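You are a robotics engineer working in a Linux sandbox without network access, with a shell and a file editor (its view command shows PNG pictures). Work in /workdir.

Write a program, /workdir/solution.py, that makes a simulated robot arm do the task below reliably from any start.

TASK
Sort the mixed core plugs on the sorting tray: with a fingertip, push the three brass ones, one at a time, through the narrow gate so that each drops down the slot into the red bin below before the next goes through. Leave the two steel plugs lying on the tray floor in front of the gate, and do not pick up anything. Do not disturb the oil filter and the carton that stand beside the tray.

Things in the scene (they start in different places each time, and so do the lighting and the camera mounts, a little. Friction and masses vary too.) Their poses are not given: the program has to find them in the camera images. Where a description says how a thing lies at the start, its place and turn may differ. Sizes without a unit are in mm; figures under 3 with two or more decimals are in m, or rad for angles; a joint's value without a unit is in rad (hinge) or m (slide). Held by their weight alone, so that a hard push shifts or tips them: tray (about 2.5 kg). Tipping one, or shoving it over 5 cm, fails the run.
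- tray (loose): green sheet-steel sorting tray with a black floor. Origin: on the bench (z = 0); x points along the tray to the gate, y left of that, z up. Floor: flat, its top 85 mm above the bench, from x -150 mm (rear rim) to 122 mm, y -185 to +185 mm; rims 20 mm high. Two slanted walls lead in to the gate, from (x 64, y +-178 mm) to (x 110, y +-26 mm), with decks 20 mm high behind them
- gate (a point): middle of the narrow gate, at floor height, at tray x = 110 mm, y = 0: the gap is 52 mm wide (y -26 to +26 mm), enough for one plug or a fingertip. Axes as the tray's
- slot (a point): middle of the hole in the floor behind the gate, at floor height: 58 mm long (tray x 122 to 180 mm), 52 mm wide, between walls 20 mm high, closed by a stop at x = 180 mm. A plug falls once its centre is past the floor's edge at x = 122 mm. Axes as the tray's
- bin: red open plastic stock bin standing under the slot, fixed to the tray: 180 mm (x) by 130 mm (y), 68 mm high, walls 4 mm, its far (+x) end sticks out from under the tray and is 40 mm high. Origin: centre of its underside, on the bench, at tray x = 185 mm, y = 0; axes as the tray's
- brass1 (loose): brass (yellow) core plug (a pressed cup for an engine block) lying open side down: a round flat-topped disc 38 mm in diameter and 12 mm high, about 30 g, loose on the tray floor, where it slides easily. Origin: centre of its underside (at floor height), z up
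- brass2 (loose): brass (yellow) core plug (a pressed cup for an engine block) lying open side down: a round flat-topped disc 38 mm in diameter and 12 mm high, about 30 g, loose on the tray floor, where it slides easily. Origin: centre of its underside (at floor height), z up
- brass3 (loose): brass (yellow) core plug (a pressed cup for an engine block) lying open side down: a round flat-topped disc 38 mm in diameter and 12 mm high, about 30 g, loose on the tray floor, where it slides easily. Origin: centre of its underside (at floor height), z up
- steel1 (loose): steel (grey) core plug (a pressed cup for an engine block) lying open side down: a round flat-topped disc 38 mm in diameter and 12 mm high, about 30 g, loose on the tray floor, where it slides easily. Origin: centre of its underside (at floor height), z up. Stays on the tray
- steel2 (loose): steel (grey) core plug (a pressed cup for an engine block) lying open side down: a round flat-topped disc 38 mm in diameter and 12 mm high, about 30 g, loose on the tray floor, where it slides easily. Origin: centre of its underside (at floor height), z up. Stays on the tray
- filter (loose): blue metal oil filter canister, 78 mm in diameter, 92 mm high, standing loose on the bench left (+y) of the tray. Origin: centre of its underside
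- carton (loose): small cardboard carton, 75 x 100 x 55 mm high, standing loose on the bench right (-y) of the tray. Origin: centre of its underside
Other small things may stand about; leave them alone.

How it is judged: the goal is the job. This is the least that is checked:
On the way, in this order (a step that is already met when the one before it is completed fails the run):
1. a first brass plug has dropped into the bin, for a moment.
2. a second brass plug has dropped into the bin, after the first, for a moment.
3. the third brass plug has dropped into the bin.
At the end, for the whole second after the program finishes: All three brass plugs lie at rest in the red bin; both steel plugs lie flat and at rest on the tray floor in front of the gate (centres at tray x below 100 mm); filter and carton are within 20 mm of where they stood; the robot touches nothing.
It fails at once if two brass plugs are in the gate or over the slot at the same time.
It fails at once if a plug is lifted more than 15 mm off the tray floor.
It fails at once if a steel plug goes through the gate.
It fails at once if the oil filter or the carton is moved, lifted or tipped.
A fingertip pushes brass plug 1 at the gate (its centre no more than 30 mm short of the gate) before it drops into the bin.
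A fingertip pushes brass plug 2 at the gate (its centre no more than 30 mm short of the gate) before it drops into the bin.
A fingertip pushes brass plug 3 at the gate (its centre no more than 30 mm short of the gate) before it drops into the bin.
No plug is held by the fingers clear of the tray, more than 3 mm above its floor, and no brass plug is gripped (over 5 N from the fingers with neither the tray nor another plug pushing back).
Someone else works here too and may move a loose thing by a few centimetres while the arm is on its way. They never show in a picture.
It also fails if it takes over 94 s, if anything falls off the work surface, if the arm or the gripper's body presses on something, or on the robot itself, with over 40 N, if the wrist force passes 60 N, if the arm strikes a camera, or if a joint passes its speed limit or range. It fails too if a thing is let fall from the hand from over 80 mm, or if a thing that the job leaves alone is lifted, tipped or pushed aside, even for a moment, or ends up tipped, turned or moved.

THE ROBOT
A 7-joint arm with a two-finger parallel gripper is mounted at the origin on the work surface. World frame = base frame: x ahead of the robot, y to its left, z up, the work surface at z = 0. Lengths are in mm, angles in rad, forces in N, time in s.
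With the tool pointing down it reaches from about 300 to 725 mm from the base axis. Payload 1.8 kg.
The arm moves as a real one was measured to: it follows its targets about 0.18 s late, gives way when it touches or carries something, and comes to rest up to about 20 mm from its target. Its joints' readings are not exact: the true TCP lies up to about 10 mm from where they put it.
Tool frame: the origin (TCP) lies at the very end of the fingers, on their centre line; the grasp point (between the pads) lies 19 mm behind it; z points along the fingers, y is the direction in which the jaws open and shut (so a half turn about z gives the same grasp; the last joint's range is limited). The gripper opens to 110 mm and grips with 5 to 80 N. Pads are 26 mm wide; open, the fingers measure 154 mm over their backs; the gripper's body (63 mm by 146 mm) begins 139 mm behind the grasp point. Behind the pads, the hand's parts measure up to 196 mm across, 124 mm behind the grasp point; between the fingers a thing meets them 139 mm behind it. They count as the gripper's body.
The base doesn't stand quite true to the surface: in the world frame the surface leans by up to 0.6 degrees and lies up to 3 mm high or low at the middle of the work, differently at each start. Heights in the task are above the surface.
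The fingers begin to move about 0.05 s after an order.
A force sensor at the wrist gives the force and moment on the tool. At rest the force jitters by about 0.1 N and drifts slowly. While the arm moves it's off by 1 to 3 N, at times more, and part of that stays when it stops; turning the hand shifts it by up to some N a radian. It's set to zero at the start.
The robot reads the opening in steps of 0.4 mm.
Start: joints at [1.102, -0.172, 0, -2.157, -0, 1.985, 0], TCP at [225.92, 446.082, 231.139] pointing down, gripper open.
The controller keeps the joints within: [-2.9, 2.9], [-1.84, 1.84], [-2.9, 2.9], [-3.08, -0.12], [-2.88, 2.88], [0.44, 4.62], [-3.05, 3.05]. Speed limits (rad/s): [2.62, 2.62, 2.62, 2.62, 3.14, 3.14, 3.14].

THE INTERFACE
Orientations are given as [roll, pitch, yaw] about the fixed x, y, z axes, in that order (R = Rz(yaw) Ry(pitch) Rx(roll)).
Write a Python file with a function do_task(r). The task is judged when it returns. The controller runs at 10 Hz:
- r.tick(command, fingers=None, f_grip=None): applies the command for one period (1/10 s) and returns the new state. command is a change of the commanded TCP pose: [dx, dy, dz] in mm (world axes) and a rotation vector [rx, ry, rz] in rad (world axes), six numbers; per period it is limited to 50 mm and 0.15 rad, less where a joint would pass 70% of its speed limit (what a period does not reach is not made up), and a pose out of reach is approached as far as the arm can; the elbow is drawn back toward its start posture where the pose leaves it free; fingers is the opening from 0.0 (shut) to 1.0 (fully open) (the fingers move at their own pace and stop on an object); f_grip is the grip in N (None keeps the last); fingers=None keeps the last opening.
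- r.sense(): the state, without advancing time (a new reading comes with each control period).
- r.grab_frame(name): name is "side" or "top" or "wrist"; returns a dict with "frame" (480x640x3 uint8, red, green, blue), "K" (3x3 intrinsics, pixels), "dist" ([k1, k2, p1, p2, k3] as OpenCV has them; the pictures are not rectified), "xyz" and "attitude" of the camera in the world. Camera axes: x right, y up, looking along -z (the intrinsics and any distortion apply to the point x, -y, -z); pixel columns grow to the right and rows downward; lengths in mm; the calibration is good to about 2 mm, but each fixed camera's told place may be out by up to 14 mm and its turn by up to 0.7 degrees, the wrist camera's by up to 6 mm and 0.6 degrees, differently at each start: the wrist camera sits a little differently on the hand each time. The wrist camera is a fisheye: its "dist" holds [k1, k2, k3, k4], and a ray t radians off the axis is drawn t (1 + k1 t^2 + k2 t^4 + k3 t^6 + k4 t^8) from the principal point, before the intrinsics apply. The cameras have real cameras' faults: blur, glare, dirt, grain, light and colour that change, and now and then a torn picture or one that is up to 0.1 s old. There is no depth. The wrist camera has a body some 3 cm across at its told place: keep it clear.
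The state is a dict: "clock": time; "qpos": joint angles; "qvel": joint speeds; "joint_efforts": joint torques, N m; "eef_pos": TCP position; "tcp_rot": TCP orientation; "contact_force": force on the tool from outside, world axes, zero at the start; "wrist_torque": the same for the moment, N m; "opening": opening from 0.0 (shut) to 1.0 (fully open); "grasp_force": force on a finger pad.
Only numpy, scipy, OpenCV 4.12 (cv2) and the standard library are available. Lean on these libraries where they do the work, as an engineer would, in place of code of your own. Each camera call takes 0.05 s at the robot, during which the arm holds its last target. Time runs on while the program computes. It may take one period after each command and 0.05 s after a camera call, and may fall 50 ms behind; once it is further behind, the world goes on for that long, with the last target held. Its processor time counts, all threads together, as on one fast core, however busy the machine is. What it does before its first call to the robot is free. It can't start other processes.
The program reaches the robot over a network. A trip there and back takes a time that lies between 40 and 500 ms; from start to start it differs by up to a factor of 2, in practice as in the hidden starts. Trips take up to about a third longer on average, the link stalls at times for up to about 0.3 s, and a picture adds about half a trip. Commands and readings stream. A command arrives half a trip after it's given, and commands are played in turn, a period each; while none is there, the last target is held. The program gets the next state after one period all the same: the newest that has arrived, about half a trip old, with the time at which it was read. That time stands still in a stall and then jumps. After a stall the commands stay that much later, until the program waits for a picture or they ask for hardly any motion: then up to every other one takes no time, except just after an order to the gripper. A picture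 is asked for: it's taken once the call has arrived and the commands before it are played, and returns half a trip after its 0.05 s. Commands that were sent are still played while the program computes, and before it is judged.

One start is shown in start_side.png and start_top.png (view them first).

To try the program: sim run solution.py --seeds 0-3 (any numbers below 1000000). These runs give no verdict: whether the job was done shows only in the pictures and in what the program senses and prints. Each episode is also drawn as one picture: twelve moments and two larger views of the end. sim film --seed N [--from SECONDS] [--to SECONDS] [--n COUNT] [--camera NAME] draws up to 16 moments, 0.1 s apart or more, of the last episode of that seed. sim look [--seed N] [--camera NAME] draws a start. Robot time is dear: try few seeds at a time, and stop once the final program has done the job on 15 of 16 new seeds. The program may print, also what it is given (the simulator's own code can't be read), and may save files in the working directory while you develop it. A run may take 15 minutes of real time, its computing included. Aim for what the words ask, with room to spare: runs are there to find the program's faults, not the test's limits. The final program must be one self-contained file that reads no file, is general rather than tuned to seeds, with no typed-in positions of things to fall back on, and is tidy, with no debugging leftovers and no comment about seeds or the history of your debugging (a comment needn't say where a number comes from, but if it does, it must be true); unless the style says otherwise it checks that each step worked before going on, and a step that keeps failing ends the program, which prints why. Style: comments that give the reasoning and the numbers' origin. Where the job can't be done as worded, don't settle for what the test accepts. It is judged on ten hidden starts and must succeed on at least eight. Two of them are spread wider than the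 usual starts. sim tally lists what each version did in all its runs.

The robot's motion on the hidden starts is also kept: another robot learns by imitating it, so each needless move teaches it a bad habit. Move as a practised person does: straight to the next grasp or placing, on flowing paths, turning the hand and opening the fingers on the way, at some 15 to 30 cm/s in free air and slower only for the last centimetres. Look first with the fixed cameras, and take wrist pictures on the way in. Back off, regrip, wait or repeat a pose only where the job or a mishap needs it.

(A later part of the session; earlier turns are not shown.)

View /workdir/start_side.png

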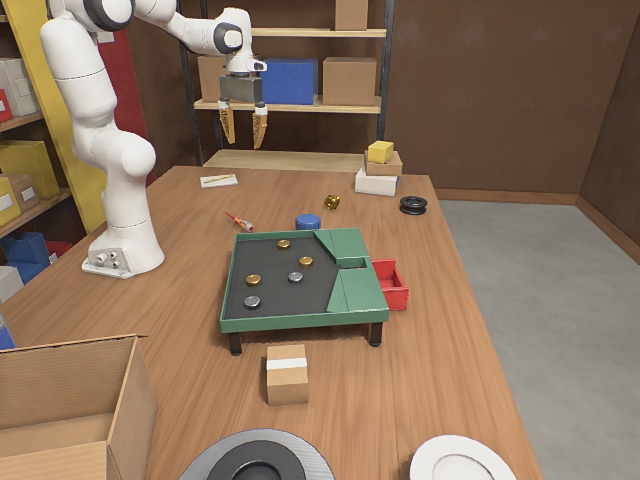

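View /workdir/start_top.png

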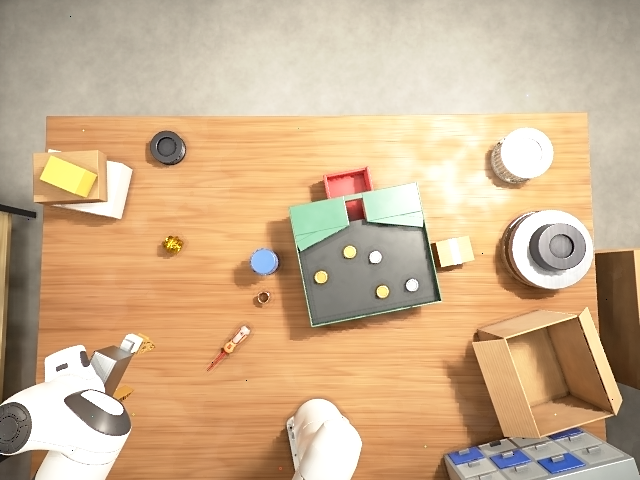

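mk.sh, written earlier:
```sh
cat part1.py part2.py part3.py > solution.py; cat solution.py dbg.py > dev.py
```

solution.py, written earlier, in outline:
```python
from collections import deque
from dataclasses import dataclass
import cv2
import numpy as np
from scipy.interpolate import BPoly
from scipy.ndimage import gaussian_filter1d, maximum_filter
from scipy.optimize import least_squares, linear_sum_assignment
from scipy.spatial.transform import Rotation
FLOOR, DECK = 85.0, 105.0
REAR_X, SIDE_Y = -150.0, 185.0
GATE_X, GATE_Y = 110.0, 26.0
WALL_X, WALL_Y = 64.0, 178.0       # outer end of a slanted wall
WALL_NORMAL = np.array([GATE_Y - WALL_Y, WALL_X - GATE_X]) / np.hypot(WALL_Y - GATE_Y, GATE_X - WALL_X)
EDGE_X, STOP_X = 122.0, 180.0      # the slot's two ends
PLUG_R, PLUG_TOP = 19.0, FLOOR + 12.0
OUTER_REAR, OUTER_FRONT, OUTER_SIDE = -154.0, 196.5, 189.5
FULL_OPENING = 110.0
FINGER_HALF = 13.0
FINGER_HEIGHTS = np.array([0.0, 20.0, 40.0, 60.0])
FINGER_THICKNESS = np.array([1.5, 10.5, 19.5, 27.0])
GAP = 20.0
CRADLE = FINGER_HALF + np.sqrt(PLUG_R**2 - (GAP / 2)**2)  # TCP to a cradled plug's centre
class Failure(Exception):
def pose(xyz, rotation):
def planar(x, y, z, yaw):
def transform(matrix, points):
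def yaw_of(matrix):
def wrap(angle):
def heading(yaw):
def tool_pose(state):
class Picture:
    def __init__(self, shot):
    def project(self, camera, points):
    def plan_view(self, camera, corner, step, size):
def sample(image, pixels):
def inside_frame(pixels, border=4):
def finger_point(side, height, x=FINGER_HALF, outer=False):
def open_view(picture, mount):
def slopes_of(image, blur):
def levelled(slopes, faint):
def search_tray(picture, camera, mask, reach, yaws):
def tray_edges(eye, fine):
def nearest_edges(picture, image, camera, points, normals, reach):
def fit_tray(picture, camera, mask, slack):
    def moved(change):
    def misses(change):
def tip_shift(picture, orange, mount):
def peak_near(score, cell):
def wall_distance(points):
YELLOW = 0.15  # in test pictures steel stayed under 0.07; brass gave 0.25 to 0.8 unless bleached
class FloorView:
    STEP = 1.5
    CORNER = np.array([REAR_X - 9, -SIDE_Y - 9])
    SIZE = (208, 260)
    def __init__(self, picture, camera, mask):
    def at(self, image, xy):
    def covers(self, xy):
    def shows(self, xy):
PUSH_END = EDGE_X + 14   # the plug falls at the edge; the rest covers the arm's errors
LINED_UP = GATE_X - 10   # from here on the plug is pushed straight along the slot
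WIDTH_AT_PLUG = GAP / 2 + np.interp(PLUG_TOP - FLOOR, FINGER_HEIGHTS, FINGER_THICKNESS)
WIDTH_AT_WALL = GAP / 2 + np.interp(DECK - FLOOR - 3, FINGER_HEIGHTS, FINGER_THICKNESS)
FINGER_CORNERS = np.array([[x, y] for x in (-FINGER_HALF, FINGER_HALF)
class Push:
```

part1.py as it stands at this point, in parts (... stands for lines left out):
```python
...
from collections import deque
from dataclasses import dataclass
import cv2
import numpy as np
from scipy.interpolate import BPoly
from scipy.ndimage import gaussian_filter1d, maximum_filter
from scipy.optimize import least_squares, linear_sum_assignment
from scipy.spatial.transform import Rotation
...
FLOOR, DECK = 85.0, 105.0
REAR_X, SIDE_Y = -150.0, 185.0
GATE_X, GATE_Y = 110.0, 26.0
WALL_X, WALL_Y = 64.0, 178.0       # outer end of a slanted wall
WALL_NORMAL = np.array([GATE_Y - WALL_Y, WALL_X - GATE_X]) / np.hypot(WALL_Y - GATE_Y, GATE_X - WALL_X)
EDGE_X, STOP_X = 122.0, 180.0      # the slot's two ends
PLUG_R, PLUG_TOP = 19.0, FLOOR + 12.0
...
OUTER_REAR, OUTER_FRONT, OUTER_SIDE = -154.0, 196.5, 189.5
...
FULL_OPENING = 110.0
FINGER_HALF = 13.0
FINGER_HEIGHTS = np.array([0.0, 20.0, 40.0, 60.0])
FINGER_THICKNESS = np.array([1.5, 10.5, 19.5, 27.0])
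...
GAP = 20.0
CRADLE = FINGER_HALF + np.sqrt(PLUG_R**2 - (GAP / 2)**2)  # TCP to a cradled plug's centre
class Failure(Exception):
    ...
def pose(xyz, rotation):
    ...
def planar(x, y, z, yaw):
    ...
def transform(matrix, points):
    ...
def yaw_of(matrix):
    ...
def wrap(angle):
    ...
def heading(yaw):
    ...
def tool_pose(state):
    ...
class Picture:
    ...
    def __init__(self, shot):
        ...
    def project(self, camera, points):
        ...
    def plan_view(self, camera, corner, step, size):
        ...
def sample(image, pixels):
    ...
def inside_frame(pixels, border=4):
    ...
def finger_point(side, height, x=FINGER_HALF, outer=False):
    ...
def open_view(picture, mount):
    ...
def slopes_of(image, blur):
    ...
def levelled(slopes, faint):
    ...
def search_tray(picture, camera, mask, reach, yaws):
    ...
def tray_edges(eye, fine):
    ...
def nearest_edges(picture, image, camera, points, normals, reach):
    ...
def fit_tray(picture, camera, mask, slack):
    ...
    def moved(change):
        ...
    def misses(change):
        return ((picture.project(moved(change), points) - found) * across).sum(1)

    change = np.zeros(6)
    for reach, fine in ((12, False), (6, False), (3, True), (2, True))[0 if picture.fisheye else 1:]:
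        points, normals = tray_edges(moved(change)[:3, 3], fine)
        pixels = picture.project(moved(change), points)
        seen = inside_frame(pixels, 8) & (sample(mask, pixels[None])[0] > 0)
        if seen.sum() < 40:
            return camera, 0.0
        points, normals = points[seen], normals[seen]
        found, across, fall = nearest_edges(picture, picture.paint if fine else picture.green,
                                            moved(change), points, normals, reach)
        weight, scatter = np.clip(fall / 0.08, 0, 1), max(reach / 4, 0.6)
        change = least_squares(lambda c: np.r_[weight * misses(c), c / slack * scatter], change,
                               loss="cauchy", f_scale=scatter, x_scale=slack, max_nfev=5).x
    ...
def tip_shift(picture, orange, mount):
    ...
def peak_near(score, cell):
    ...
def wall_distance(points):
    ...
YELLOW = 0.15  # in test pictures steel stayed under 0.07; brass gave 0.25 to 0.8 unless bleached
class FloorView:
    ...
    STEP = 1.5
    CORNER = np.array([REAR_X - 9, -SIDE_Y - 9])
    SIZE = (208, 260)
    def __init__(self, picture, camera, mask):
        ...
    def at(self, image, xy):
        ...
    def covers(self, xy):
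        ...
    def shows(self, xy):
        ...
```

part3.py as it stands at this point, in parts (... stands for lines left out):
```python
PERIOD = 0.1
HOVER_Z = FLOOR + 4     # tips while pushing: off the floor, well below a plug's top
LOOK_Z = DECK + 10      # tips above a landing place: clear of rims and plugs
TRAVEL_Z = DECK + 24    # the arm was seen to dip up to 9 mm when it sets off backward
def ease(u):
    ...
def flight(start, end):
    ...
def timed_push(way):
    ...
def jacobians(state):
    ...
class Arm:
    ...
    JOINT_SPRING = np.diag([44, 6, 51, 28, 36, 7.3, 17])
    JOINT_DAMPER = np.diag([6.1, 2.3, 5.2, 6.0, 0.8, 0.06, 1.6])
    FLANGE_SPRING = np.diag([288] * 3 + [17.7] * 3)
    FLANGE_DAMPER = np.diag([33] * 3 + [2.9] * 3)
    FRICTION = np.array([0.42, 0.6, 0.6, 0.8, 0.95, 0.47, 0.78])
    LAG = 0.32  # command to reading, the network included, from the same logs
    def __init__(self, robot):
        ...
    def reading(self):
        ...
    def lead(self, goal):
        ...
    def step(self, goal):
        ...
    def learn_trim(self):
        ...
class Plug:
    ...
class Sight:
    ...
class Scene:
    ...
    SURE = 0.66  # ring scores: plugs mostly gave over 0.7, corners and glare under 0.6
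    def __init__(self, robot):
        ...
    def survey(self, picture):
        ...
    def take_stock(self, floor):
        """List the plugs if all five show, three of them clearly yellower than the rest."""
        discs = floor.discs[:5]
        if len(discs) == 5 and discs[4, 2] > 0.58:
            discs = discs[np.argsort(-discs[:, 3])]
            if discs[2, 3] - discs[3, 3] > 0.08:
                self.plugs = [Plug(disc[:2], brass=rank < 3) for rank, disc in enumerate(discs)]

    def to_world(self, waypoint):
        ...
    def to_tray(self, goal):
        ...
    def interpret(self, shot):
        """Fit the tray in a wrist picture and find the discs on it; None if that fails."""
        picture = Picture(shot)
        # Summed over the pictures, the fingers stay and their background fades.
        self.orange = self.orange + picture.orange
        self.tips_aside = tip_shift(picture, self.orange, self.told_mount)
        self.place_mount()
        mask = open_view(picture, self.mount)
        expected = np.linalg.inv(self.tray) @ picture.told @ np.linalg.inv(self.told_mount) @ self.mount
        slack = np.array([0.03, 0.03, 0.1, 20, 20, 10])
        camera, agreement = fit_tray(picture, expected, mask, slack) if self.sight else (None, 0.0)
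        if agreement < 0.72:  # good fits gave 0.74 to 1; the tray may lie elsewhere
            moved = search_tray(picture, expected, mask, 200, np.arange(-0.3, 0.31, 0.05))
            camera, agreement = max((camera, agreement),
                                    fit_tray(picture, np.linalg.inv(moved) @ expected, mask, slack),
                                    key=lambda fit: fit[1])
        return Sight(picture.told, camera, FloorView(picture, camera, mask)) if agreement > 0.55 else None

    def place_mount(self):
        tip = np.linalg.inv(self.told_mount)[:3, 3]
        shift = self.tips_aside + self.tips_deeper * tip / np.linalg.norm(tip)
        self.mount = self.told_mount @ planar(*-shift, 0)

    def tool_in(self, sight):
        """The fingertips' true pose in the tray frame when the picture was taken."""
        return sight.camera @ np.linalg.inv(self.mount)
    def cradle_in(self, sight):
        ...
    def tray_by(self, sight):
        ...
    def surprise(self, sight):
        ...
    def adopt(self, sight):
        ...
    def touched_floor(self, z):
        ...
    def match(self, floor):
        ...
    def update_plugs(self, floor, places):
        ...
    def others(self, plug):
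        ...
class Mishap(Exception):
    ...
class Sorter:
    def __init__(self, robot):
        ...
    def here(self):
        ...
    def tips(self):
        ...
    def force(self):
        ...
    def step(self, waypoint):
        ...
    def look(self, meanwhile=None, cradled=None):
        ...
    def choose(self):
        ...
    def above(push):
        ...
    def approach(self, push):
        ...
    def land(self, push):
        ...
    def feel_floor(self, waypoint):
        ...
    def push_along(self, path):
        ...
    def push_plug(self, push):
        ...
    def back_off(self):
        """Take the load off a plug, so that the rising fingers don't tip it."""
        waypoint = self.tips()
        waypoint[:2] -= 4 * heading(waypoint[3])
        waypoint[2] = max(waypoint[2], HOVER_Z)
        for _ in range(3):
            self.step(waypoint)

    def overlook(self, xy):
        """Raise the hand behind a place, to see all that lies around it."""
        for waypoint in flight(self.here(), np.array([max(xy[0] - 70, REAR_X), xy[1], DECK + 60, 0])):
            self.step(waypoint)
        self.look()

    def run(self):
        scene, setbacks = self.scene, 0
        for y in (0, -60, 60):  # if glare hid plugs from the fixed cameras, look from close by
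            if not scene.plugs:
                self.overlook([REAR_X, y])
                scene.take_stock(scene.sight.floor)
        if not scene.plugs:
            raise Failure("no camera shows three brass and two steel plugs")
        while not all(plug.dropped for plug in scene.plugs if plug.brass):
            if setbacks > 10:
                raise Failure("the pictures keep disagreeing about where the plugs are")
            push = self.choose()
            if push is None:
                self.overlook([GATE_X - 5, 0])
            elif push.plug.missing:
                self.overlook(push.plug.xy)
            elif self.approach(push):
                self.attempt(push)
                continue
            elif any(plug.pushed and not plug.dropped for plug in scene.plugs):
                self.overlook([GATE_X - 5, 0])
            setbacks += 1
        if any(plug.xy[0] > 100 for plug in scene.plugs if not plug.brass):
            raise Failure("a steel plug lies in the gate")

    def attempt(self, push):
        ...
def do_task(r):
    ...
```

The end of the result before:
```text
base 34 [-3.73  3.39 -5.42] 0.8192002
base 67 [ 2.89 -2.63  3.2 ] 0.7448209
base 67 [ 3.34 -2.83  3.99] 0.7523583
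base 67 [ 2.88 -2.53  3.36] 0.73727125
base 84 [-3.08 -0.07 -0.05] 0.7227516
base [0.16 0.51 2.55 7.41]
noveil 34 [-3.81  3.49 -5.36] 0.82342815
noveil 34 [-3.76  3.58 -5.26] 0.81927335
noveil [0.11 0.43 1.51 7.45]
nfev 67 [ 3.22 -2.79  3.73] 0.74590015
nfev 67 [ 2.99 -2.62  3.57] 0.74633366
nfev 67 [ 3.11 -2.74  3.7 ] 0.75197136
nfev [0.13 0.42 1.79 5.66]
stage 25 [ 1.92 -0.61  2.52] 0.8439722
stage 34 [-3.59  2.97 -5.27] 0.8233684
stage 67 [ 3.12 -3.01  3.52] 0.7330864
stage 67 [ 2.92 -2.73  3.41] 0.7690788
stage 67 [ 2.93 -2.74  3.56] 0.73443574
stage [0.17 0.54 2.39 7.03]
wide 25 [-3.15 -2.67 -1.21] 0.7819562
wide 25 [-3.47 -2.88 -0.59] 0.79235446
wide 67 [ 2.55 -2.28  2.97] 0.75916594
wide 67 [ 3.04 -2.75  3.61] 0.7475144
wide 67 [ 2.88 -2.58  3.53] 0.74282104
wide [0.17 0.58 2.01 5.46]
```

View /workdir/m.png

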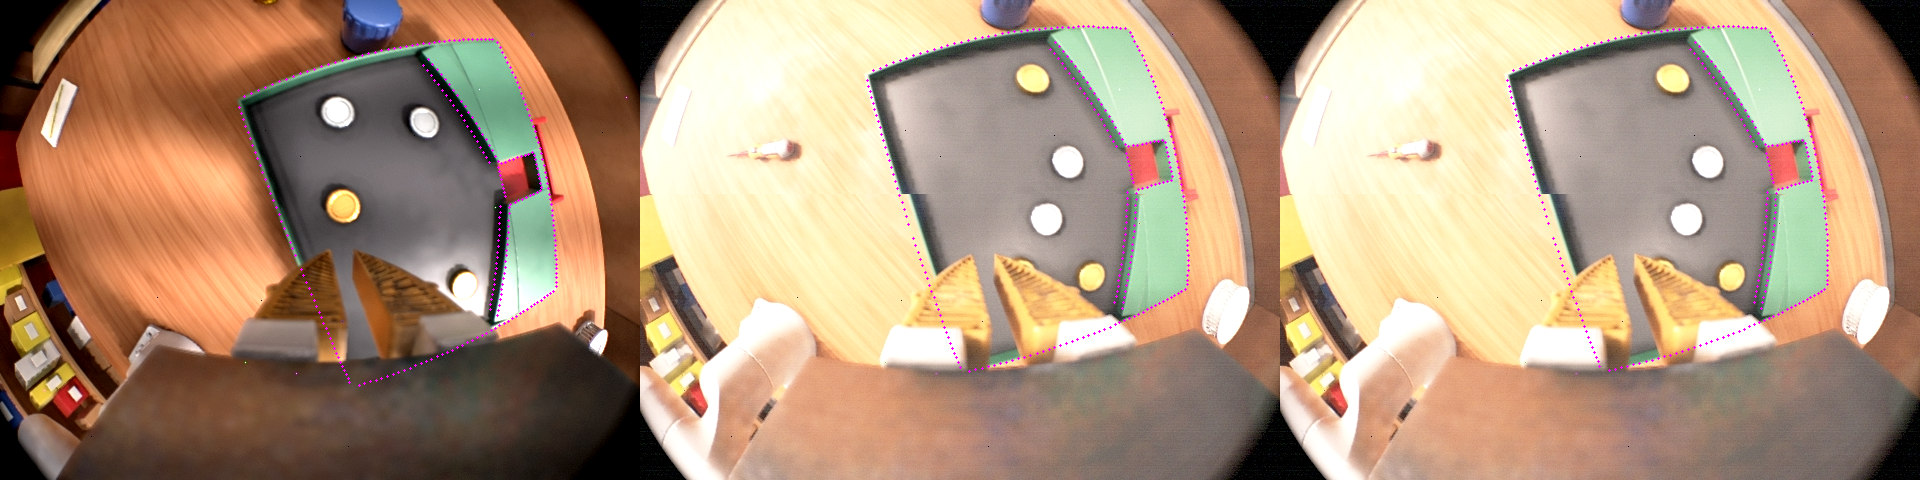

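```bash
cd /workdir; python3 - <<'E'
def rep(a,b):
    global s
    assert a in s,a
    s=s.replace(a,b)
s=open('part1.py').read();rep('max_nfev=5','max_nfev=8');open('part1.py','w').write(s)
s=open('part3.py').read()
a=s.index("        expected = np.linalg.inv(self.tray) @ picture.told");b=s.index("    def place_mount")
s=s[:a]+'''        slack = np.array([0.03, 0.03, 0.1, 20, 20, 10])
        if self.sight:
            expected = self.sight.camera @ np.linalg.inv(self.sight.told) @ picture.told
            fit = fit_tray(picture, expected, mask, slack)
        else:
            expected = np.linalg.inv(self.tray) @ picture.told
            fit = (expected, 0.0)
        if fit[1] < 0.72:  # nearly all good fits agreed better: the tray may lie elsewhere
            moved = search_tray(picture, expected, mask, 110, np.arange(-0.3, 0.31, 0.06))
            fit = max(fit, fit_tray(picture, np.linalg.inv(moved) @ expected, mask, slack),
                      key=lambda candidate: candidate[1])
        camera, agreement = fit
        if agreement < 0.55:
            return None
        return Sight(picture.told, camera, FloorView(picture, camera, mask))

'''+s[b:]
open('part3.py','w').write(s)
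E
sh mk.sh
# A: at the first hover, tray and target are believed 35 mm off; at the second, the target is
cat dev.py - > fa.py <<'E'
_lk=Sorter.look;_n=[0]
def _look(s,meanwhile=None,cradled=None):
    if meanwhile is None:
        _n[0]+=1
    return _lk(s,meanwhile,cradled)
Sorter.look=_look
_ch=Sorter.choose;_c=[0]
def _choose(s):
    _c[0]+=1;live=[p for p in s.scene.plugs if p.brass and not p.pushed]
    if _c[0]==2:
        for p in live:p.xy=p.xy+[35,10]
    if len(live)==1 and not hasattr(s,'z'):
        s.z=1;D=planar(-25,25,0,.1);s.scene.tray=s.scene.tray@D;s.scene.sight.camera=np.linalg.inv(D)@s.scene.sight.camera
    return _ch(s)
Sorter.choose=_choose
E
# B: fixed cameras give no plugs; steel pushed aside first; first brass push runs 24 mm beside the plug
cat dev.py - > fb.py <<'E'
_in=Scene.__init__
def _init(s,r):_in(s,r);s.plugs=[]
Scene.__init__=_init
_ch=Sorter.choose;_c=[0]
def _choose(s):
    _c[0]+=1
    if _c[0]==1:
        st=min((p for p in s.scene.plugs if not p.brass),key=lambda p:np.hypot(*(p.xy-[110,0])));v=Push(st,s.scene.others(st),aside=True);_E.append(f'ASIDE {st.xy} {v.waypoints()[[0,-1]]} {v.room}');return v
    return _ch(s)
Sorter.choose=_choose
_at=Sorter.attempt;_a=[0]
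def _attempt(s,p):
    _a[0]+=1
    if _a[0]==3:p.start=p.start+24*heading(p.shape[0]+1.57)
    _at(s,p)
Sorter.attempt=_attempt
E
sim run fa.py --seeds 13; sim run fb.py --seeds 0
```

```text
seed 13: ran (28.21 s, 0.25 s of it while the program computed)
  peaks (forces smoothed over 0.04 s; joint_speed as a share of its limit): {'wrist_N': 5.89, 'joint_speed': 0.54}
  printed:
    done: three brass plugs have dropped, two steel plugs lie on the tray
    key 445501
    survey [([-60.0, 2.0], True), ([31.0, 80.0], True), ([-44.0, 120.0], True), ([20.0, -89.0], False), ([-95.0, -79.0], False)][568.0, 143.0]-0.19
    0 t=0.3 choose [31.0, 80.0] room 8.9 aside False land [10.0, 115.5, -1.0]
    20 look#0 tip [-125.3, 163.2, 165.8] news [-0.9, 10.1, 3.6] (-95,-81 0.89 0.0) (21,-91 0.89 -0.0) (-60,2 0.88 0.7) (30,80 0.87 0.5) (-45,121 0.85 0.5) near []
    30 look#1 tip [8.7, 113.4, 122.8] news [0.4, -2.3, -0.0] (19,-90 0.87 -0.0) (-96,-80 0.87 0.0) (-61,3 0.85 0.6) (29,79 0.78 0.5) (35,37 0.53 -0.0) (49,154 0.47 -0.0) near [[39.5, 0.7]]
    43 touch -2.0 aside [3.3, 0.9, 0.0] twist 0.029
    54 look#2 tip [39.3, 57.5, 88.4] news [0.2, 0.4, -0.1] (-61,5 0.88 0.6) (-96,-78 0.88 0.0) (19,-90 0.85 0.0) (55,34 0.81 0.5) near [[28.8, 0.7]]
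    43-72 PUSH z 2.9..6.0 exy 3.9 fxy 1.7 fz 5.5
    72 t=8.1 choose [-26.0, 15.0] room 8.9 aside False land [-66.6, 20.3, -0.1]
    86 look#3 tip [-67.3, 23.4, 126.8] news [-0.6, -2.7, 1.3] (-97,-79 0.88 -0.0) (-62,3 0.85 0.8) (20,-91 0.84 -0.0) (-45,121 0.59 -0.0) near [[7.4, 20.2]]
    87 look#4 tip [-71.3, 22.1, 116.7] news [-0.8, -2.8, 1.1] (-98,-79 0.88 -0.0) (-62,3 0.86 0.8) (20,-91 0.84 -0.0) (-45,121 0.52 -0.0) near [[11.2, 18.4]]
    87 APPROACH REDO room 8.9
    87 t=9.9 choose [-62.0, 3.0] room 8.9 aside False land [-102.5, 3.5, -0.0]
    95 look#5 tip [-100.3, 3.4, 116.4] news [-1.4, -0.1, -0.2] (-98,-80 0.83 -0.0) (18,-90 0.83 -0.0) (-62,3 0.79 0.4) near [[37.8, 0.2]]
    116 look#6 tip [4.5, 1.7, 89.3] news [-1.2, 1.3, 1.1] (32,2 0.83 0.5) (20,-91 0.80 -0.0) (-45,121 0.80 0.1) near [[27.8, 0.3]]
    117 look#7 tip [28.2, 1.7, 87.9] news [1.7, 1.8, 0.5] (18,-89 0.90 -0.0) (-45,120 0.87 0.3) (56,2 0.82 0.6) near [[28.2, 0.4]]
    101-129 PUSH z 0.5..6.0 exy 6.9 fxy 1.0 fz 1.2
    129 t=14.5 choose [-45.0, 120.0] room 8.9 aside False land [-73.6, 148.9, -0.8]
    148 look#8 tip [-92.9, 116.8, 162.8] news [-11.6, -34.0, 39.5] (-28,75 0.89 0.5) (-98,-109 0.61 0.0) near []
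    149 look#9 tip [-107.4, 134.4, 137.7] news [-26.4, -17.2, 20.8] (-36,87 0.88 0.6) (-98,-101 0.73 0.0) (12,-113 0.62 -0.0) near []
    149 APPROACH REDO room 8.9
    161 look#10 tip [30.5, 42.9, 155.3] news [-5.2, 46.3, -7.2] (19,-90 0.83 -0.0) (46,159 0.41 -0.0) near []
    162 look#11 tip [31.7, 43.0, 159.1] news [-5.3, 46.6, -7.0] (19,-91 0.83 -0.0) (46,159 0.40 -0.0) near []
    162 t=18.6 choose [-36.0, 87.0] room 8.9 aside False land [-68.4, 112.4, -0.7]
    174 look#12 tip [-68.9, 114.8, 119.0] news [1.0, -0.7, -1.4] (20,-90 0.89 -0.0) (-96,-80 0.88 0.0) (-46,121 0.79 0.2) (-20,162 0.41 -0.0) near [[16.1, -17.7]]
    175 look#13 tip [-69.8, 114.3, 113.1] news [1.0, -1.2, -1.5] (20,-90 0.88 -0.0) (-96,-81 0.86 0.0) (-46,120 0.78 0.2) (-21,160 0.41 -0.0) near [[15.7, -18.4]]
    175 APPROACH REDO room 8.9
    175 t=20.2 choose [-46.0, 120.0] room 8.9 aside False land [-75.0, 149.2, -0.8]
    183 look#14 tip [-74.2, 144.1, 114.7] news [0.1, 0.1, -0.3] (-96,-80 0.89 0.0) (20,-90 0.88 -0.0) (-44,120 0.76 0.7) near [[38.5, -2.1]]
    207 look#15 tip [30.5, 43.1, 90.0] news [-0.0, 1.8, 0.4] (-97,-78 0.88 0.0) (19,-90 0.86 -0.0) (52,23 0.80 0.7) near [[28.8, 1.3]]
    189-222 PUSH z 0.5..9.8 exy 9.2 fxy 1.4 fz 1.6
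    233 look#16 tip [46.6, 8.7, 167.0] news [-0.5, 0.5, 1.1]  near []
seed 13 drawn, picture: /workdir/pics/film_25_13.png
1 run
seed 0: ran (32.92 s, 0.05 s of it while the program computed)
  peaks (forces smoothed over 0.04 s; joint_speed as a share of its limit): {'wrist_N': 5.78, 'joint_speed': 0.49}
  printed:
    the plug has slipped off the tips; trying again
    stopped: the pictures keep disagreeing about where the plugs are
    key 427555
    survey [([-60.0, -77.0], True), ([28.0, -109.0], True), ([23.0, 126.0], True), ([33.0, 25.0], False), ([-16.0, -24.0], False)][524.0, -75.0]-0.40
    26 look#0 tip [-156.7, 4.8, 160.2] news [-4.2, 5.0, -0.8] (27,-111 0.88 0.5) (-61,-80 0.85 0.5) (22,127 0.84 0.2) (31,25 0.81 -0.1) (-17,-24 0.73 -0.1) (-129,156 0.42 -0.0) near []
    ASIDE [31.10599582 24.77297702] [[ 35.37209019 -15.69202371   1.67583508]
     [ 27.789485    48.85671275   1.70090526]] 11.566889705847267
    49 look#1 tip [35.9, -23.6, 120.9] news [2.1, -4.4, -0.6] (-61,-79 0.84 0.3) (22,127 0.80 0.2) (31,24 0.74 -0.1) (-18,-25 0.66 -0.1) near [[48.1, -2.0], [2.0, -53.5]]
    60 touch -0.3 aside [1.4, 3.6, 0.0] twist 0.014
    60-70 PUSH z 2.0..5.0 exy 1.8 fxy 2.1 fz 5.2
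    70 t=7.7 choose [27.0, -111.0] room 8.9 aside False land [11.1, -149.3, 1.2]
    86 look#2 tip [7.5, -152.5, 123.8] news [-1.5, 0.6, 1.4] (21,129 0.86 0.2) (21,80 0.85 -0.1) (-62,-79 0.78 0.2) (25,-110 0.77 0.3) (-18,-25 0.75 -0.1) (43,-154 0.46 -0.0) near [[45.7, 2.1], [11.0, 33.3]]
    105 look#3 tip [41.6, -72.7, 88.4] news [0.6, -1.4, -0.8] (53,-47 0.83 0.2) (-18,-25 0.78 -0.1) (21,128 0.75 -0.0) (21,80 0.75 -0.1) near [[28.3, -1.6]]
    92-125 PUSH z 0.9..6.8 exy 2.9 fxy 1.4 fz 0.6
    125 t=13.6 choose [-62.0, -79.0] room 8.9 aside False land [-103.2, -81.5, 0.1]
    142 look#4 tip [-104.6, -77.5, 128.1] news [-1.8, 2.6, 2.5] (21,80 0.84 -0.1) (21,128 0.84 0.2) (-63,-79 0.82 0.1) (-18,-24 0.73 -0.1) near [[41.8, 3.1]]
    170 look#5 tip [27.4, -48.9, 91.7] news [2.6, -0.3, 1.0] (24,81 0.57 -0.0) (25,129 0.57 -0.0) near []
    171 look#6 tip [44.2, -34.3, 87.8] news [2.1, -0.4, 1.0]  near []
    174 t=19.0 choose [68.0, -18.0] room 8.9 aside False land [34.7, -41.7, 0.6]
    187 look#7 tip [1.7, -16.4, 172.6] news [1.7, 0.9, 0.7] (24,81 0.77 -0.1) (24,129 0.71 -0.0) near []
    187 t=20.5 choose [68.0, -18.0] room 8.9 aside False land [34.7, -41.7, 0.6]
    195 look#8 tip [-5.8, -17.7, 166.8] news [-0.9, -0.2, -0.2] (-12,-17 0.81 -0.1) (23,81 0.76 -0.0) (24,129 0.72 -0.0) near [[-6.4, -0.5]]
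    196 look#9 tip [-3.8, -18.4, 164.6] news [-0.9, -0.4, -0.4] (23,81 0.74 -0.0) (24,129 0.68 -0.0) near []
    196 t=21.7 choose [68.0, -18.0] room 8.9 aside False land [34.7, -41.7, 0.6]
    204 look#10 tip [3.4, -16.3, 161.9] news [0.2, 0.5, -0.5] (23,81 0.75 -0.0) (24,129 0.70 0.0) near []
    204 t=22.8 choose [68.0, -18.0] room 8.9 aside False land [34.7, -41.7, 0.6]
    212 look#11 tip [4.5, -16.8, 163.7] news [0.1, 0.3, 0.2] (23,81 0.72 -0.0) (24,129 0.67 -0.0) near []
    212 t=23.8 choose [68.0, -18.0] room 8.9 aside False land [34.7, -41.7, 0.6]
    220 look#12 tip [-3.8, -19.3, 165.8] news [0.2, -0.5, 0.4] (23,81 0.75 -0.0) (24,129 0.70 -0.0) near []
    220 t=24.9 choose [68.0, -18.0] room 8.9 aside False land [34.7, -41.7, 0.6]
    228 look#13 tip [-4.2, -19.6, 165.7] news [-0.4, -0.3, -0.1] (-12,-18 0.78 -0.0) (23,81 0.76 -0.0) (24,129 0.70 -0.0) near [[-7.7, -2.1]]
    229 look#14 tip [-4.0, -19.6, 165.6] news [-0.2, -0.2, -0.1] (-12,-18 0.79 -0.0) (23,81 0.75 -0.0) (24,129 0.71 -0.0) near [[-7.7, -2.2]]
    229 t=26.2 choose [68.0, -18.0] room 8.9 aside False land [36.2, -42.9, 0.7]
    237 look#15 tip [-4.0, -18.3, 165.7] news [0.3, 0.3, 0.1] (23,81 0.76 -0.0) (24,129 0.71 -0.0) near []
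    237 t=27.3 choose [68.0, -18.0] room 8.9 aside False land [36.2, -42.9, 0.7]
    245 look#16 tip [-4.8, -18.3, 165.1] news [-0.6, -0.3, -0.1] (23,81 0.75 -0.0) (23,129 0.70 -0.0) near []
    245 t=28.2 choose [68.0, -18.0] room 8.9 aside False land [36.2, -42.9, 0.7]
    253 look#17 tip [2.2, -16.6, 162.9] news [0.3, 0.3, -0.5] (23,81 0.70 -0.0) (24,129 0.66 -0.0) near []
    253 t=29.4 choose [68.0, -18.0] room 8.9 aside False land [36.2, -42.9, 0.7]
    261 look#18 tip [4.1, -16.0, 163.4] news [0.2, 0.3, 0.1] (24,81 0.71 -0.0) (24,129 0.64 -0.0) near []
    261 t=30.5 choose [68.0, -18.0] room 8.9 aside False land [36.2, -42.9, 0.7]
    269 look#19 tip [-3.8, -18.2, 166.5] news [0.4, -0.2, 0.5] (24,81 0.76 -0.0) (24,129 0.70 -0.0) near []
seed 0 drawn, picture: /workdir/pics/film_26_0.png
1 run
```

```bash
cd /workdir; python3 - <<'E'
def rep(a,b):
    global s
    assert a in s,a
    s=s.replace(a,b)
s=open('part3.py').read()
a=s.index("        slack = np.array([0.03, 0.03");b=s.index("    def place_mount")
s=s[:a]+'''        if self.sight:
            expected = self.sight.camera @ np.linalg.inv(self.sight.told) @ picture.told
        else:
            expected = np.linalg.inv(self.tray) @ picture.told

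        def fit_from(start):
            camera, agreement = fit_tray(picture, start, mask, np.array([0.03, 0.03, 0.1, 20, 20, 10]))
            # A tray can be slid and turned, not raised or tilted. The first picture has the
            # fixed camera's and the arm's errors to allow for as well.
            rise = abs(camera[2, 3] - expected[2, 3])
            tilt = np.linalg.norm(camera[2, :3] - expected[2, :3])
            level = rise < 10 and tilt < 0.04 if self.sight else rise < 25 and tilt < 0.08
            return agreement * level, camera

        agreement, camera = fit_from(expected)
        if agreement < 0.8 or np.linalg.norm(camera[:3, 3] - expected[:3, 3]) > 8:
            moved = search_tray(picture, expected, mask, 110, np.arange(-0.3, 0.31, 0.06))
            agreement, camera = max((agreement, camera), fit_from(np.linalg.inv(moved) @ expected),
                                    key=lambda fit: fit[0])
        if agreement < 0.6:  # good fits gave 0.65 to 1
            return None
        return Sight(picture.told, camera, FloorView(picture, camera, mask))

'''+s[b:]
a=s.index("    def overlook");b=s.index("        if any(plug.xy[0] > 100")
s=s[:a]+'''    def overlook(self, x, y):
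        """Raise the hand over a place and look: all the floor ahead of it is then in view."""
        for waypoint in flight(self.here(), np.array([x, y, DECK + 60, 0])):
            self.step(waypoint)
        self.look()

    def search(self, found, what):
        """Look over the whole tray from its rear; glare moves if the viewpoint does."""
        for y in (0, -90, 90):
            self.overlook(REAR_X, y)
            if found():
                return
        raise Failure(f"no camera shows {what}")

    def run(self):
        scene = self.scene
        if not scene.plugs:
            self.search(lambda: scene.take_stock(scene.sight.floor), "three brass and two steel plugs")
        brass = [plug for plug in scene.plugs if plug.brass]
        setbacks = 0
        while not all(plug.dropped for plug in brass):
            if any(plug.missing for plug in brass):
                self.search(lambda: not any(plug.missing for plug in brass), "a lost brass plug")
            push = self.choose()
            if push and self.approach(push):
                self.attempt(push)
                continue
            if any(plug.pushed and not plug.dropped for plug in brass):
                self.overlook(GATE_X - 75, 0)  # after the last push this is also the way out
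            setbacks += 1
            if setbacks > 10:
                raise Failure("the pictures keep disagreeing about where the plugs are")
'''+s[b:]
rep('''enumerate(discs)]
''','''enumerate(discs)]
        return bool(self.plugs)
''')
open('part3.py','w').write(s)
E
cp dev.py dev_old.py; sh mk.sh; for f in fa fb; do (cat dev.py; tail -c +$(( $(stat -c%s dev_old.py) + 1 )) $f.py) > x && mv x $f.py; done
cat > t15.py <<'E'
from solution import *
import pickle,glob,time
R=[x for fn in sorted(glob.glob('d/r_*')) for x in pickle.load(open(fn,'rb'))[1] if x[1] is not None]
rng=np.random.default_rng(0);E=[];t=time.process_time()
for i,(shot,cam,mount) in enumerate(R):
    if cam[2,3]<290 or abs(np.linalg.inv(cam)[2,2])<.9:continue
    for k in range(2):
        s=Scene.__new__(Scene);s.told_mount=mount;s.orange=0.;s.tips_deeper=0.;told=Picture(shot).told
        s.sight=Sight(told,planar(*(heading(rng.uniform(0,7))*rng.uniform(10,50)),rng.normal(0,2),rng.uniform(-.17,.17))@cam,None)
        v=s.interpret(shot);E.append(-1 if v is None else np.linalg.norm(((v.camera-cam)@np.linalg.inv(mount))[:3,3]))
        if not 0<=E[-1]<4:print(i,round(E[-1],1),end='; ')
E=np.array(E);print('\n',len(E),(E<0).sum(),(E>4).sum(),(time.process_time()-t)/len(E))
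E
OMP_NUM_THREADS=1 python3 t15.py
```

```text
13 44.9; 61 6.7; 86 30.5; 107 37.7; 113 -1; 113 -1; 
 274 2 4 0.15649025682846715
```

```bash
cd /workdir; python3 - <<'E'
def rep(a,b):
    global s
    assert a in s,a
    s=s.replace(a,b)
s=open('part3.py').read()
a=s.index("        agreement, camera = fit_from(expected)");b=s.index("        if agreement < 0.6:")
s=s[:a]+'''        # The edge fit only reaches a centimetre, so first see whether the tray has been moved.
        moved = search_tray(picture, expected, mask, 90, np.arange(-0.28, 0.29, 0.07))
        agreement, camera = fit_from(np.linalg.inv(moved) @ expected)
        if agreement < 0.75:
            agreement, camera = max((agreement, camera), fit_from(expected), key=lambda fit: fit[0])
'''+s[b:]
open('part3.py','w').write(s)
E
cp dev.py dev_old.py; sh mk.sh; for f in fa fb; do (cat dev.py; tail -c +$(( $(stat -c%s dev_old.py) + 1 )) $f.py) > x && mv x $f.py; done
OMP_NUM_THREADS=1 python3 t15.py; sed 's/rng.uniform(10,50)/rng.uniform(0,4)/; s/uniform(-.17,.17)/uniform(-.01,.01)/' t15.py > t16.py;  OMP_NUM_THREADS=1 python3 t16.py
```

```text
104 4.9; 113 -1; 113 -1; 
 274 2 1 0.10585336431751824
113 -1; 113 -1; 
 274 2 0 0.1214818505620438
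```

```bash
cd /workdir; cat dev.py - > fc.py <<'E'
# C: second landing aimed on top of the plug; a later push aimed 20 mm beside the gate
_at=Sorter.attempt;_a=[0]
def _attempt(s,p):
    _a[0]+=1
    if _a[0]==2:p.start=p.start+22*heading(p.shape[0])
    if _a[0]==4:
        w=p.waypoints();w[:,1]+=np.linspace(0,1,len(w))*24;p.waypoints=lambda:w
    _at(s,p)
Sorter.attempt=_attempt
E
(sim run fa.py --seeds 13; sim run fb.py --seeds 0; sim run fc.py --seeds 14) | cut -c1-190
```

```text
seed 13: ran (26.99 s, 0.25 s of it while the program computed)
  peaks (forces smoothed over 0.04 s; joint_speed as a share of its limit): {'wrist_N': 5.85, 'joint_speed': 0.52}
  printed:
    done: three brass plugs have dropped, two steel plugs lie on the tray
    key 445501
    survey [([-60.0, 2.0], True), ([31.0, 80.0], True), ([-44.0, 120.0], True), ([20.0, -89.0], False), ([-95.0, -79.0], False)][568.0, 143.0]-0.19
    0 t=0.3 choose [31.0, 80.0] room 8.9 aside False land [10.0, 115.5, -1.0]
    20 look#0 tip [-125.5, 163.5, 164.5] news [-1.1, 10.4, 2.3] (-96,-81 0.89 0.0) (20,-90 0.89 -0.0) (-61,2 0.88 0.7) (30,81 0.87 0.5) (-45,121 0.85 0.5) near []
    30 look#1 tip [8.6, 113.5, 123.9] news [0.8, -2.4, 1.3] (-96,-80 0.88 0.0) (19,-90 0.87 -0.0) (-61,3 0.85 0.6) (29,79 0.78 0.5) (35,37 0.53 -0.0) (49,154 0.46 -0.0) near [[39.6, 0.8]]
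    43 touch -1.9 aside [3.3, 0.9, 0.0] twist 0.029
    54 look#2 tip [38.9, 57.3, 88.5] news [0.1, 0.4, -0.0] (-61,5 0.89 0.6) (-96,-78 0.88 0.0) (19,-90 0.86 0.0) (55,33 0.82 0.6) (65,-10 0.50 -0.0) near [[28.8, 0.7]]
    43-71 PUSH z 3.0..6.0 exy 3.8 fxy 1.6 fz 5.4
    71 t=8.0 choose [-26.0, 15.0] room 8.9 aside False land [-66.8, 21.0, -0.1]
    85 look#3 tip [-67.0, 23.9, 126.6] news [-0.5, -2.9, 1.3] (-97,-80 0.87 -0.0) (-62,3 0.85 0.8) (20,-91 0.84 -0.0) (-45,121 0.59 -0.0) near [[7.2, 20.8]]
    86 look#4 tip [-71.2, 23.0, 116.3] news [-0.9, -2.5, 0.9] (-98,-79 0.88 -0.0) (-62,3 0.85 0.8) (20,-90 0.84 -0.0) (-45,121 0.50 -0.0) near [[11.4, 18.9]]
    86 APPROACH REDO room 8.9
    86 t=9.8 choose [-62.0, 3.0] room 8.9 aside False land [-102.6, 3.9, -0.0]
    94 look#5 tip [-100.5, 3.5, 116.4] news [-1.3, -0.7, -0.3] (-97,-80 0.84 -0.0) (19,-90 0.83 -0.0) (-62,3 0.80 0.4) near [[38.0, 0.5]]
    115 look#6 tip [3.6, 1.3, 88.9] news [1.6, 1.0, 0.7] (19,-90 0.83 -0.0) (32,2 0.81 0.5) (-46,121 0.81 0.2) near [[28.4, 0.0]]
    116 look#7 tip [28.1, 1.6, 88.1] news [1.7, 1.9, 0.6] (17,-89 0.90 -0.0) (-45,120 0.87 0.3) (56,2 0.81 0.6) near [[28.2, 0.3]]
    100-128 PUSH z 0.9..5.8 exy 7.0 fxy 1.1 fz 0.4
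    128 t=14.4 choose [-45.0, 120.0] room 8.9 aside False land [-73.6, 148.9, -0.8]
    147 look#8 tip [-120.5, 165.1, 122.2] news [-39.9, 14.2, -1.2] (20,-91 0.89 -0.0) (-96,-81 0.89 0.0) (-44,120 0.77 0.5) near []
    148 look#9 tip [-120.3, 165.9, 115.3] news [-40.0, 14.2, -1.7] (-96,-81 0.88 0.0) (20,-91 0.87 -0.0) (-45,120 0.79 0.6) near []
    148 APPROACH REDO room 8.9
    162 look#10 tip [33.1, -1.5, 168.6] news [-0.7, 2.5, 1.3] (17,-89 0.88 -0.0) (-45,120 0.85 0.3) near []
    162 t=18.5 choose [-45.0, 120.0] room 8.9 aside False land [-73.6, 150.0, -0.8]
    175 look#11 tip [-76.0, 152.0, 113.9] news [0.8, -2.1, -1.5] (19,-90 0.89 0.0) (-96,-80 0.88 0.0) (-45,119 0.79 0.8) (-39,162 0.41 -0.0) near [[45.0, 3.3], [20.7, -32.3]]
    199 look#12 tip [24.8, 48.3, 89.7] news [-0.2, 1.6, 0.3] (-97,-78 0.89 -0.0) (19,-90 0.86 -0.0) (46,28 0.80 0.7) near [[29.0, 1.3]]
    181-214 PUSH z 3.0..5.7 exy 8.2 fxy 1.3 fz 0.9
    225 look#13 tip [47.5, 11.7, 169.3] news [-0.3, 0.7, 1.0] (18,-89 0.87 -0.0) near []
seed 13 drawn, picture: /workdir/pics/film_27_13.png
1 run
seed 0: ran (36.83 s, 0.18 s of it while the program computed)
  peaks (forces smoothed over 0.04 s; joint_speed as a share of its limit): {'wrist_N': 5.86, 'joint_speed': 0.49}
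  printed:
    the plug has slipped off the tips; trying again
    done: three brass plugs have dropped, two steel plugs lie on the tray
    key 427555
    survey [([-60.0, -77.0], True), ([28.0, -109.0], True), ([23.0, 126.0], True), ([33.0, 25.0], False), ([-16.0, -24.0], False)][524.0, -75.0]-0.40
    26 look#0 tip [-156.2, 4.6, 160.2] news [-3.8, 5.1, -0.6] (27,-111 0.87 0.5) (-61,-79 0.85 0.5) (22,128 0.84 0.3) (31,25 0.82 -0.1) (-17,-24 0.74 -0.1) (-129,155 0.43 -0.0) near []
    ASIDE [31.32066019 24.81406146] [[ 35.64724697 -15.99683664   1.67641728]
     [ 28.00317578  48.96385251   1.70083411]] 11.708600951374393
    49 look#1 tip [35.7, -23.8, 120.9] news [1.7, -4.3, -0.7] (-61,-79 0.84 0.3) (22,128 0.80 0.2) (31,25 0.76 -0.1) (-18,-25 0.67 -0.1) near [[48.5, -1.9], [2.3, -53.4]]
    60 touch -0.4 aside [1.5, 3.6, 0.0] twist 0.014
    60-70 PUSH z 2.1..5.0 exy 1.4 fxy 2.5 fz 4.9
    70 t=7.8 choose [27.0, -111.0] room 8.9 aside False land [10.2, -148.4, 1.1]
    85 look#2 tip [7.9, -151.4, 125.0] news [-1.3, 0.5, 1.5] (21,129 0.86 0.2) (21,80 0.85 -0.1) (-62,-79 0.80 0.2) (25,-110 0.79 0.2) (-18,-24 0.75 -0.1) (42,-154 0.46 -0.0) near [[44.7, 1.
    104 look#3 tip [44.0, -71.5, 88.2] news [0.7, -1.5, -0.9] (55,-46 0.84 0.2) (-18,-25 0.78 -0.1) (21,128 0.75 -0.0) (21,80 0.74 -0.1) near [[28.2, -1.5]]
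    91-124 PUSH z -0.1..6.2 exy 2.9 fxy 1.8 fz 0.8
    124 t=13.6 choose [-62.0, -79.0] room 8.9 aside False land [-103.3, -80.6, 0.0]
    141 look#4 tip [-106.3, -77.2, 126.3] news [-1.9, 2.3, 2.3] (21,128 0.84 0.2) (21,80 0.84 -0.1) (-63,-79 0.83 0.2) (-18,-24 0.71 -0.1) near [[43.4, 2.9]]
    168 look#5 tip [24.2, -50.2, 91.9] news [2.7, -0.2, 1.4] (24,81 0.59 -0.0) (25,129 0.59 -0.0) (78,-50 0.40 0.0) near [[44.9, 29.7]]
    169 look#6 tip [40.8, -36.4, 88.8] news [2.5, -0.3, 0.9]  near []
    187 look#7 tip [-143.5, -1.5, 168.4] news [-2.6, -2.5, -2.0] (-44,-93 0.84 0.5) (21,128 0.84 0.2) (22,80 0.83 -0.1) (-10,-16 0.72 -0.1) (-130,156 0.42 -0.0) near []
    188 look#8 tip [-149.0, -2.9, 165.5] news [-2.3, -2.6, -2.6] (-45,-93 0.85 0.5) (21,127 0.84 0.2) (22,80 0.83 -0.1) (-9,-16 0.73 -0.1) (-128,155 0.41 -0.0) near []
    188 t=20.9 choose [-45.0, -93.0] room 8.9 aside False land [-81.2, -109.4, 0.4]
    197 look#9 tip [-94.6, -104.3, 123.8] news [-1.7, 2.1, 0.9] (21,80 0.85 -0.1) (21,128 0.85 0.2) (-46,-91 0.81 0.1) (-10,-15 0.77 -0.1) near [[49.8, 5.6]]
    220 look#10 tip [34.3, -53.4, 88.1] news [3.1, -1.7, 0.4] (55,-34 0.84 0.2) (-9,-17 0.81 -0.0) (24,81 0.62 -0.0) (25,129 0.58 -0.0) near [[28.2, -1.0]]
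    204-237 PUSH z 1.6..5.4 exy 5.5 fxy 2.3 fz 2.2
    237 t=26.3 choose [25.0, 129.0] room 1.8 aside False land [-13.8, 139.4, -0.3]
    252 look#11 tip [-19.3, 144.6, 120.7] news [-1.5, -0.4, -1.1] (-9,-16 0.85 -0.1) (23,127 0.82 0.4) (23,79 0.78 -0.1) (-6,160 0.43 0.0) (62,97 0.41 0.0) near [[45.0, 7.7], [9.9, -18.2]]
    281 look#12 tip [68.2, 84.2, 88.1] news [-1.8, -0.2, 0.2] (73,57 0.81 0.4) (-10,-17 0.78 -0.1) near [[27.7, -0.1]]
    258-306 PUSH z 1.6..7.8 exy 8.5 fxy 3.4 fz 2.7
    317 look#13 tip [53.3, 9.7, 170.4] news [2.4, 1.2, 2.4] (22,80 0.72 -0.0) near []
seed 0 drawn, picture: /workdir/pics/film_28_0.png
1 run
seed 14: ran (29.35 s, 0.25 s of it while the program computed)
  peaks (forces smoothed over 0.04 s; joint_speed as a share of its limit): {'wrist_N': 10.33, 'joint_speed': 0.54}
  printed:
    the tips came down on something; trying again
    done: three brass plugs have dropped, two steel plugs lie on the tray
    key 428394
    survey [([-78.0, 19.0], True), ([-46.0, -42.0], True), ([6.0, -85.0], True), ([11.0, 134.0], False), ([-35.0, 69.0], False)][486.0, -99.0]0.29
    0 t=0.4 choose [-46.0, -42.0] room 8.9 aside False land [-84.4, -55.6, 0.3]
    24 look#0 tip [-95.2, 124.9, 160.6] news [-3.8, 17.2, 3.6] (-46,-44 0.88 0.5) (6,-85 0.87 0.3) (-79,18 0.82 0.5) (-35,69 0.81 -0.0) (11,135 0.80 -0.0) near []
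    33 look#1 tip [-90.3, -47.0, 124.4] news [-4.1, 0.8, -1.5] (-78,19 0.86 0.7) (-46,-42 0.84 0.6) (11,135 0.81 -0.0) (-35,70 0.79 -0.0) (5,-85 0.74 0.2) near [[43.0, 10.2]]
    44 touch 0.2 aside [0.9, 2.2, 0.0] twist 0.034
    59 look#2 tip [13.2, -21.8, 87.2] news [-1.8, 0.4, -1.0] (10,135 0.87 0.0) (40,-14 0.85 0.5) (-37,70 0.81 -0.0) near [[27.9, 1.4]]
    44-71 PUSH z 1.3..6.1 exy 2.4 fxy 1.4 fz 4.3
    71 t=8.1 choose [5.0, -85.0] room 8.9 aside False land [-21.7, -114.6, 0.8]
    87 look#3 tip [-23.9, -114.2, 123.2] news [3.6, 0.4, 1.3] (-79,19 0.89 0.8) (10,135 0.86 -0.0) (-35,70 0.85 -0.0) (6,-84 0.82 0.5) (46,-155 0.42 0.0) near [[41.9, 1.7]]
    99 t=11.0 choose [6.0, -84.0] room 8.9 aside False land [-20.8, -115.7, 0.9]
    110 look#4 tip [-21.0, -116.0, 117.9] news [-0.4, 0.1, -0.2] (-79,19 0.89 0.7) (10,136 0.86 -0.0) (-35,70 0.83 -0.0) (3,-90 0.80 0.4) (45,-156 0.41 0.0) near [[35.4, 2.4]]
    129 look#5 tip [24.5, -60.3, 88.2] news [-2.3, -0.7, -1.3] (10,135 0.87 -0.0) (-80,19 0.87 0.8) (-36,69 0.85 -0.0) (43,-40 0.85 0.4) near [[27.4, 1.2]]
    116-145 PUSH z 2.0..6.5 exy 4.5 fxy 1.5 fz 0.7
    145 t=15.9 choose [-80.0, 19.0] room 8.9 aside False land [-120.6, 23.2, -0.1]
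    162 look#6 tip [-122.2, 25.9, 126.8] news [0.3, -0.3, 1.2] (-79,18 0.81 0.6) (11,135 0.80 -0.0) (-35,69 0.76 -0.0) (46,157 0.41 -0.0) near [[44.0, 3.8]]
    185 look#7 tip [4.8, 24.7, 89.3] news [-1.4, 0.6, -1.0] (9,135 0.86 -0.0) (33,21 0.82 0.6) near [[28.8, 1.4]]
    168-197 PUSH z 0.9..5.5 exy 14.8 fxy 6.6 fz 2.8
    208 look#8 tip [37.4, -29.0, 170.3] news [-24.0, -25.7, 0.8] (10,136 0.87 -0.0) (-35,70 0.87 -0.0) (94,6 0.86 0.6) near []
    209 look#9 tip [28.2, -32.0, 174.2] news [-23.8, -28.4, 0.6] (-36,70 0.87 -0.0) (10,135 0.86 -0.0) (94,6 0.84 0.5) near []
    209 t=23.2 choose [94.0, 6.0] room 5.8 aside False land [57.2, 23.0, -0.4]
    221 look#10 tip [54.2, 26.2, 116.6] news [-0.5, -0.8, -0.7] (94,6 0.85 0.6) near [[44.9, 4.1]]
    227-242 PUSH z 3.1..6.2 exy 3.7 fxy 0.9 fz 0.5
    253 look#11 tip [45.5, 0.1, 166.6] news [0.5, 0.5, 0.2] (11,135 0.86 -0.0) near []
seed 14 drawn, picture: /workdir/pics/film_29_14.png
1 run
```

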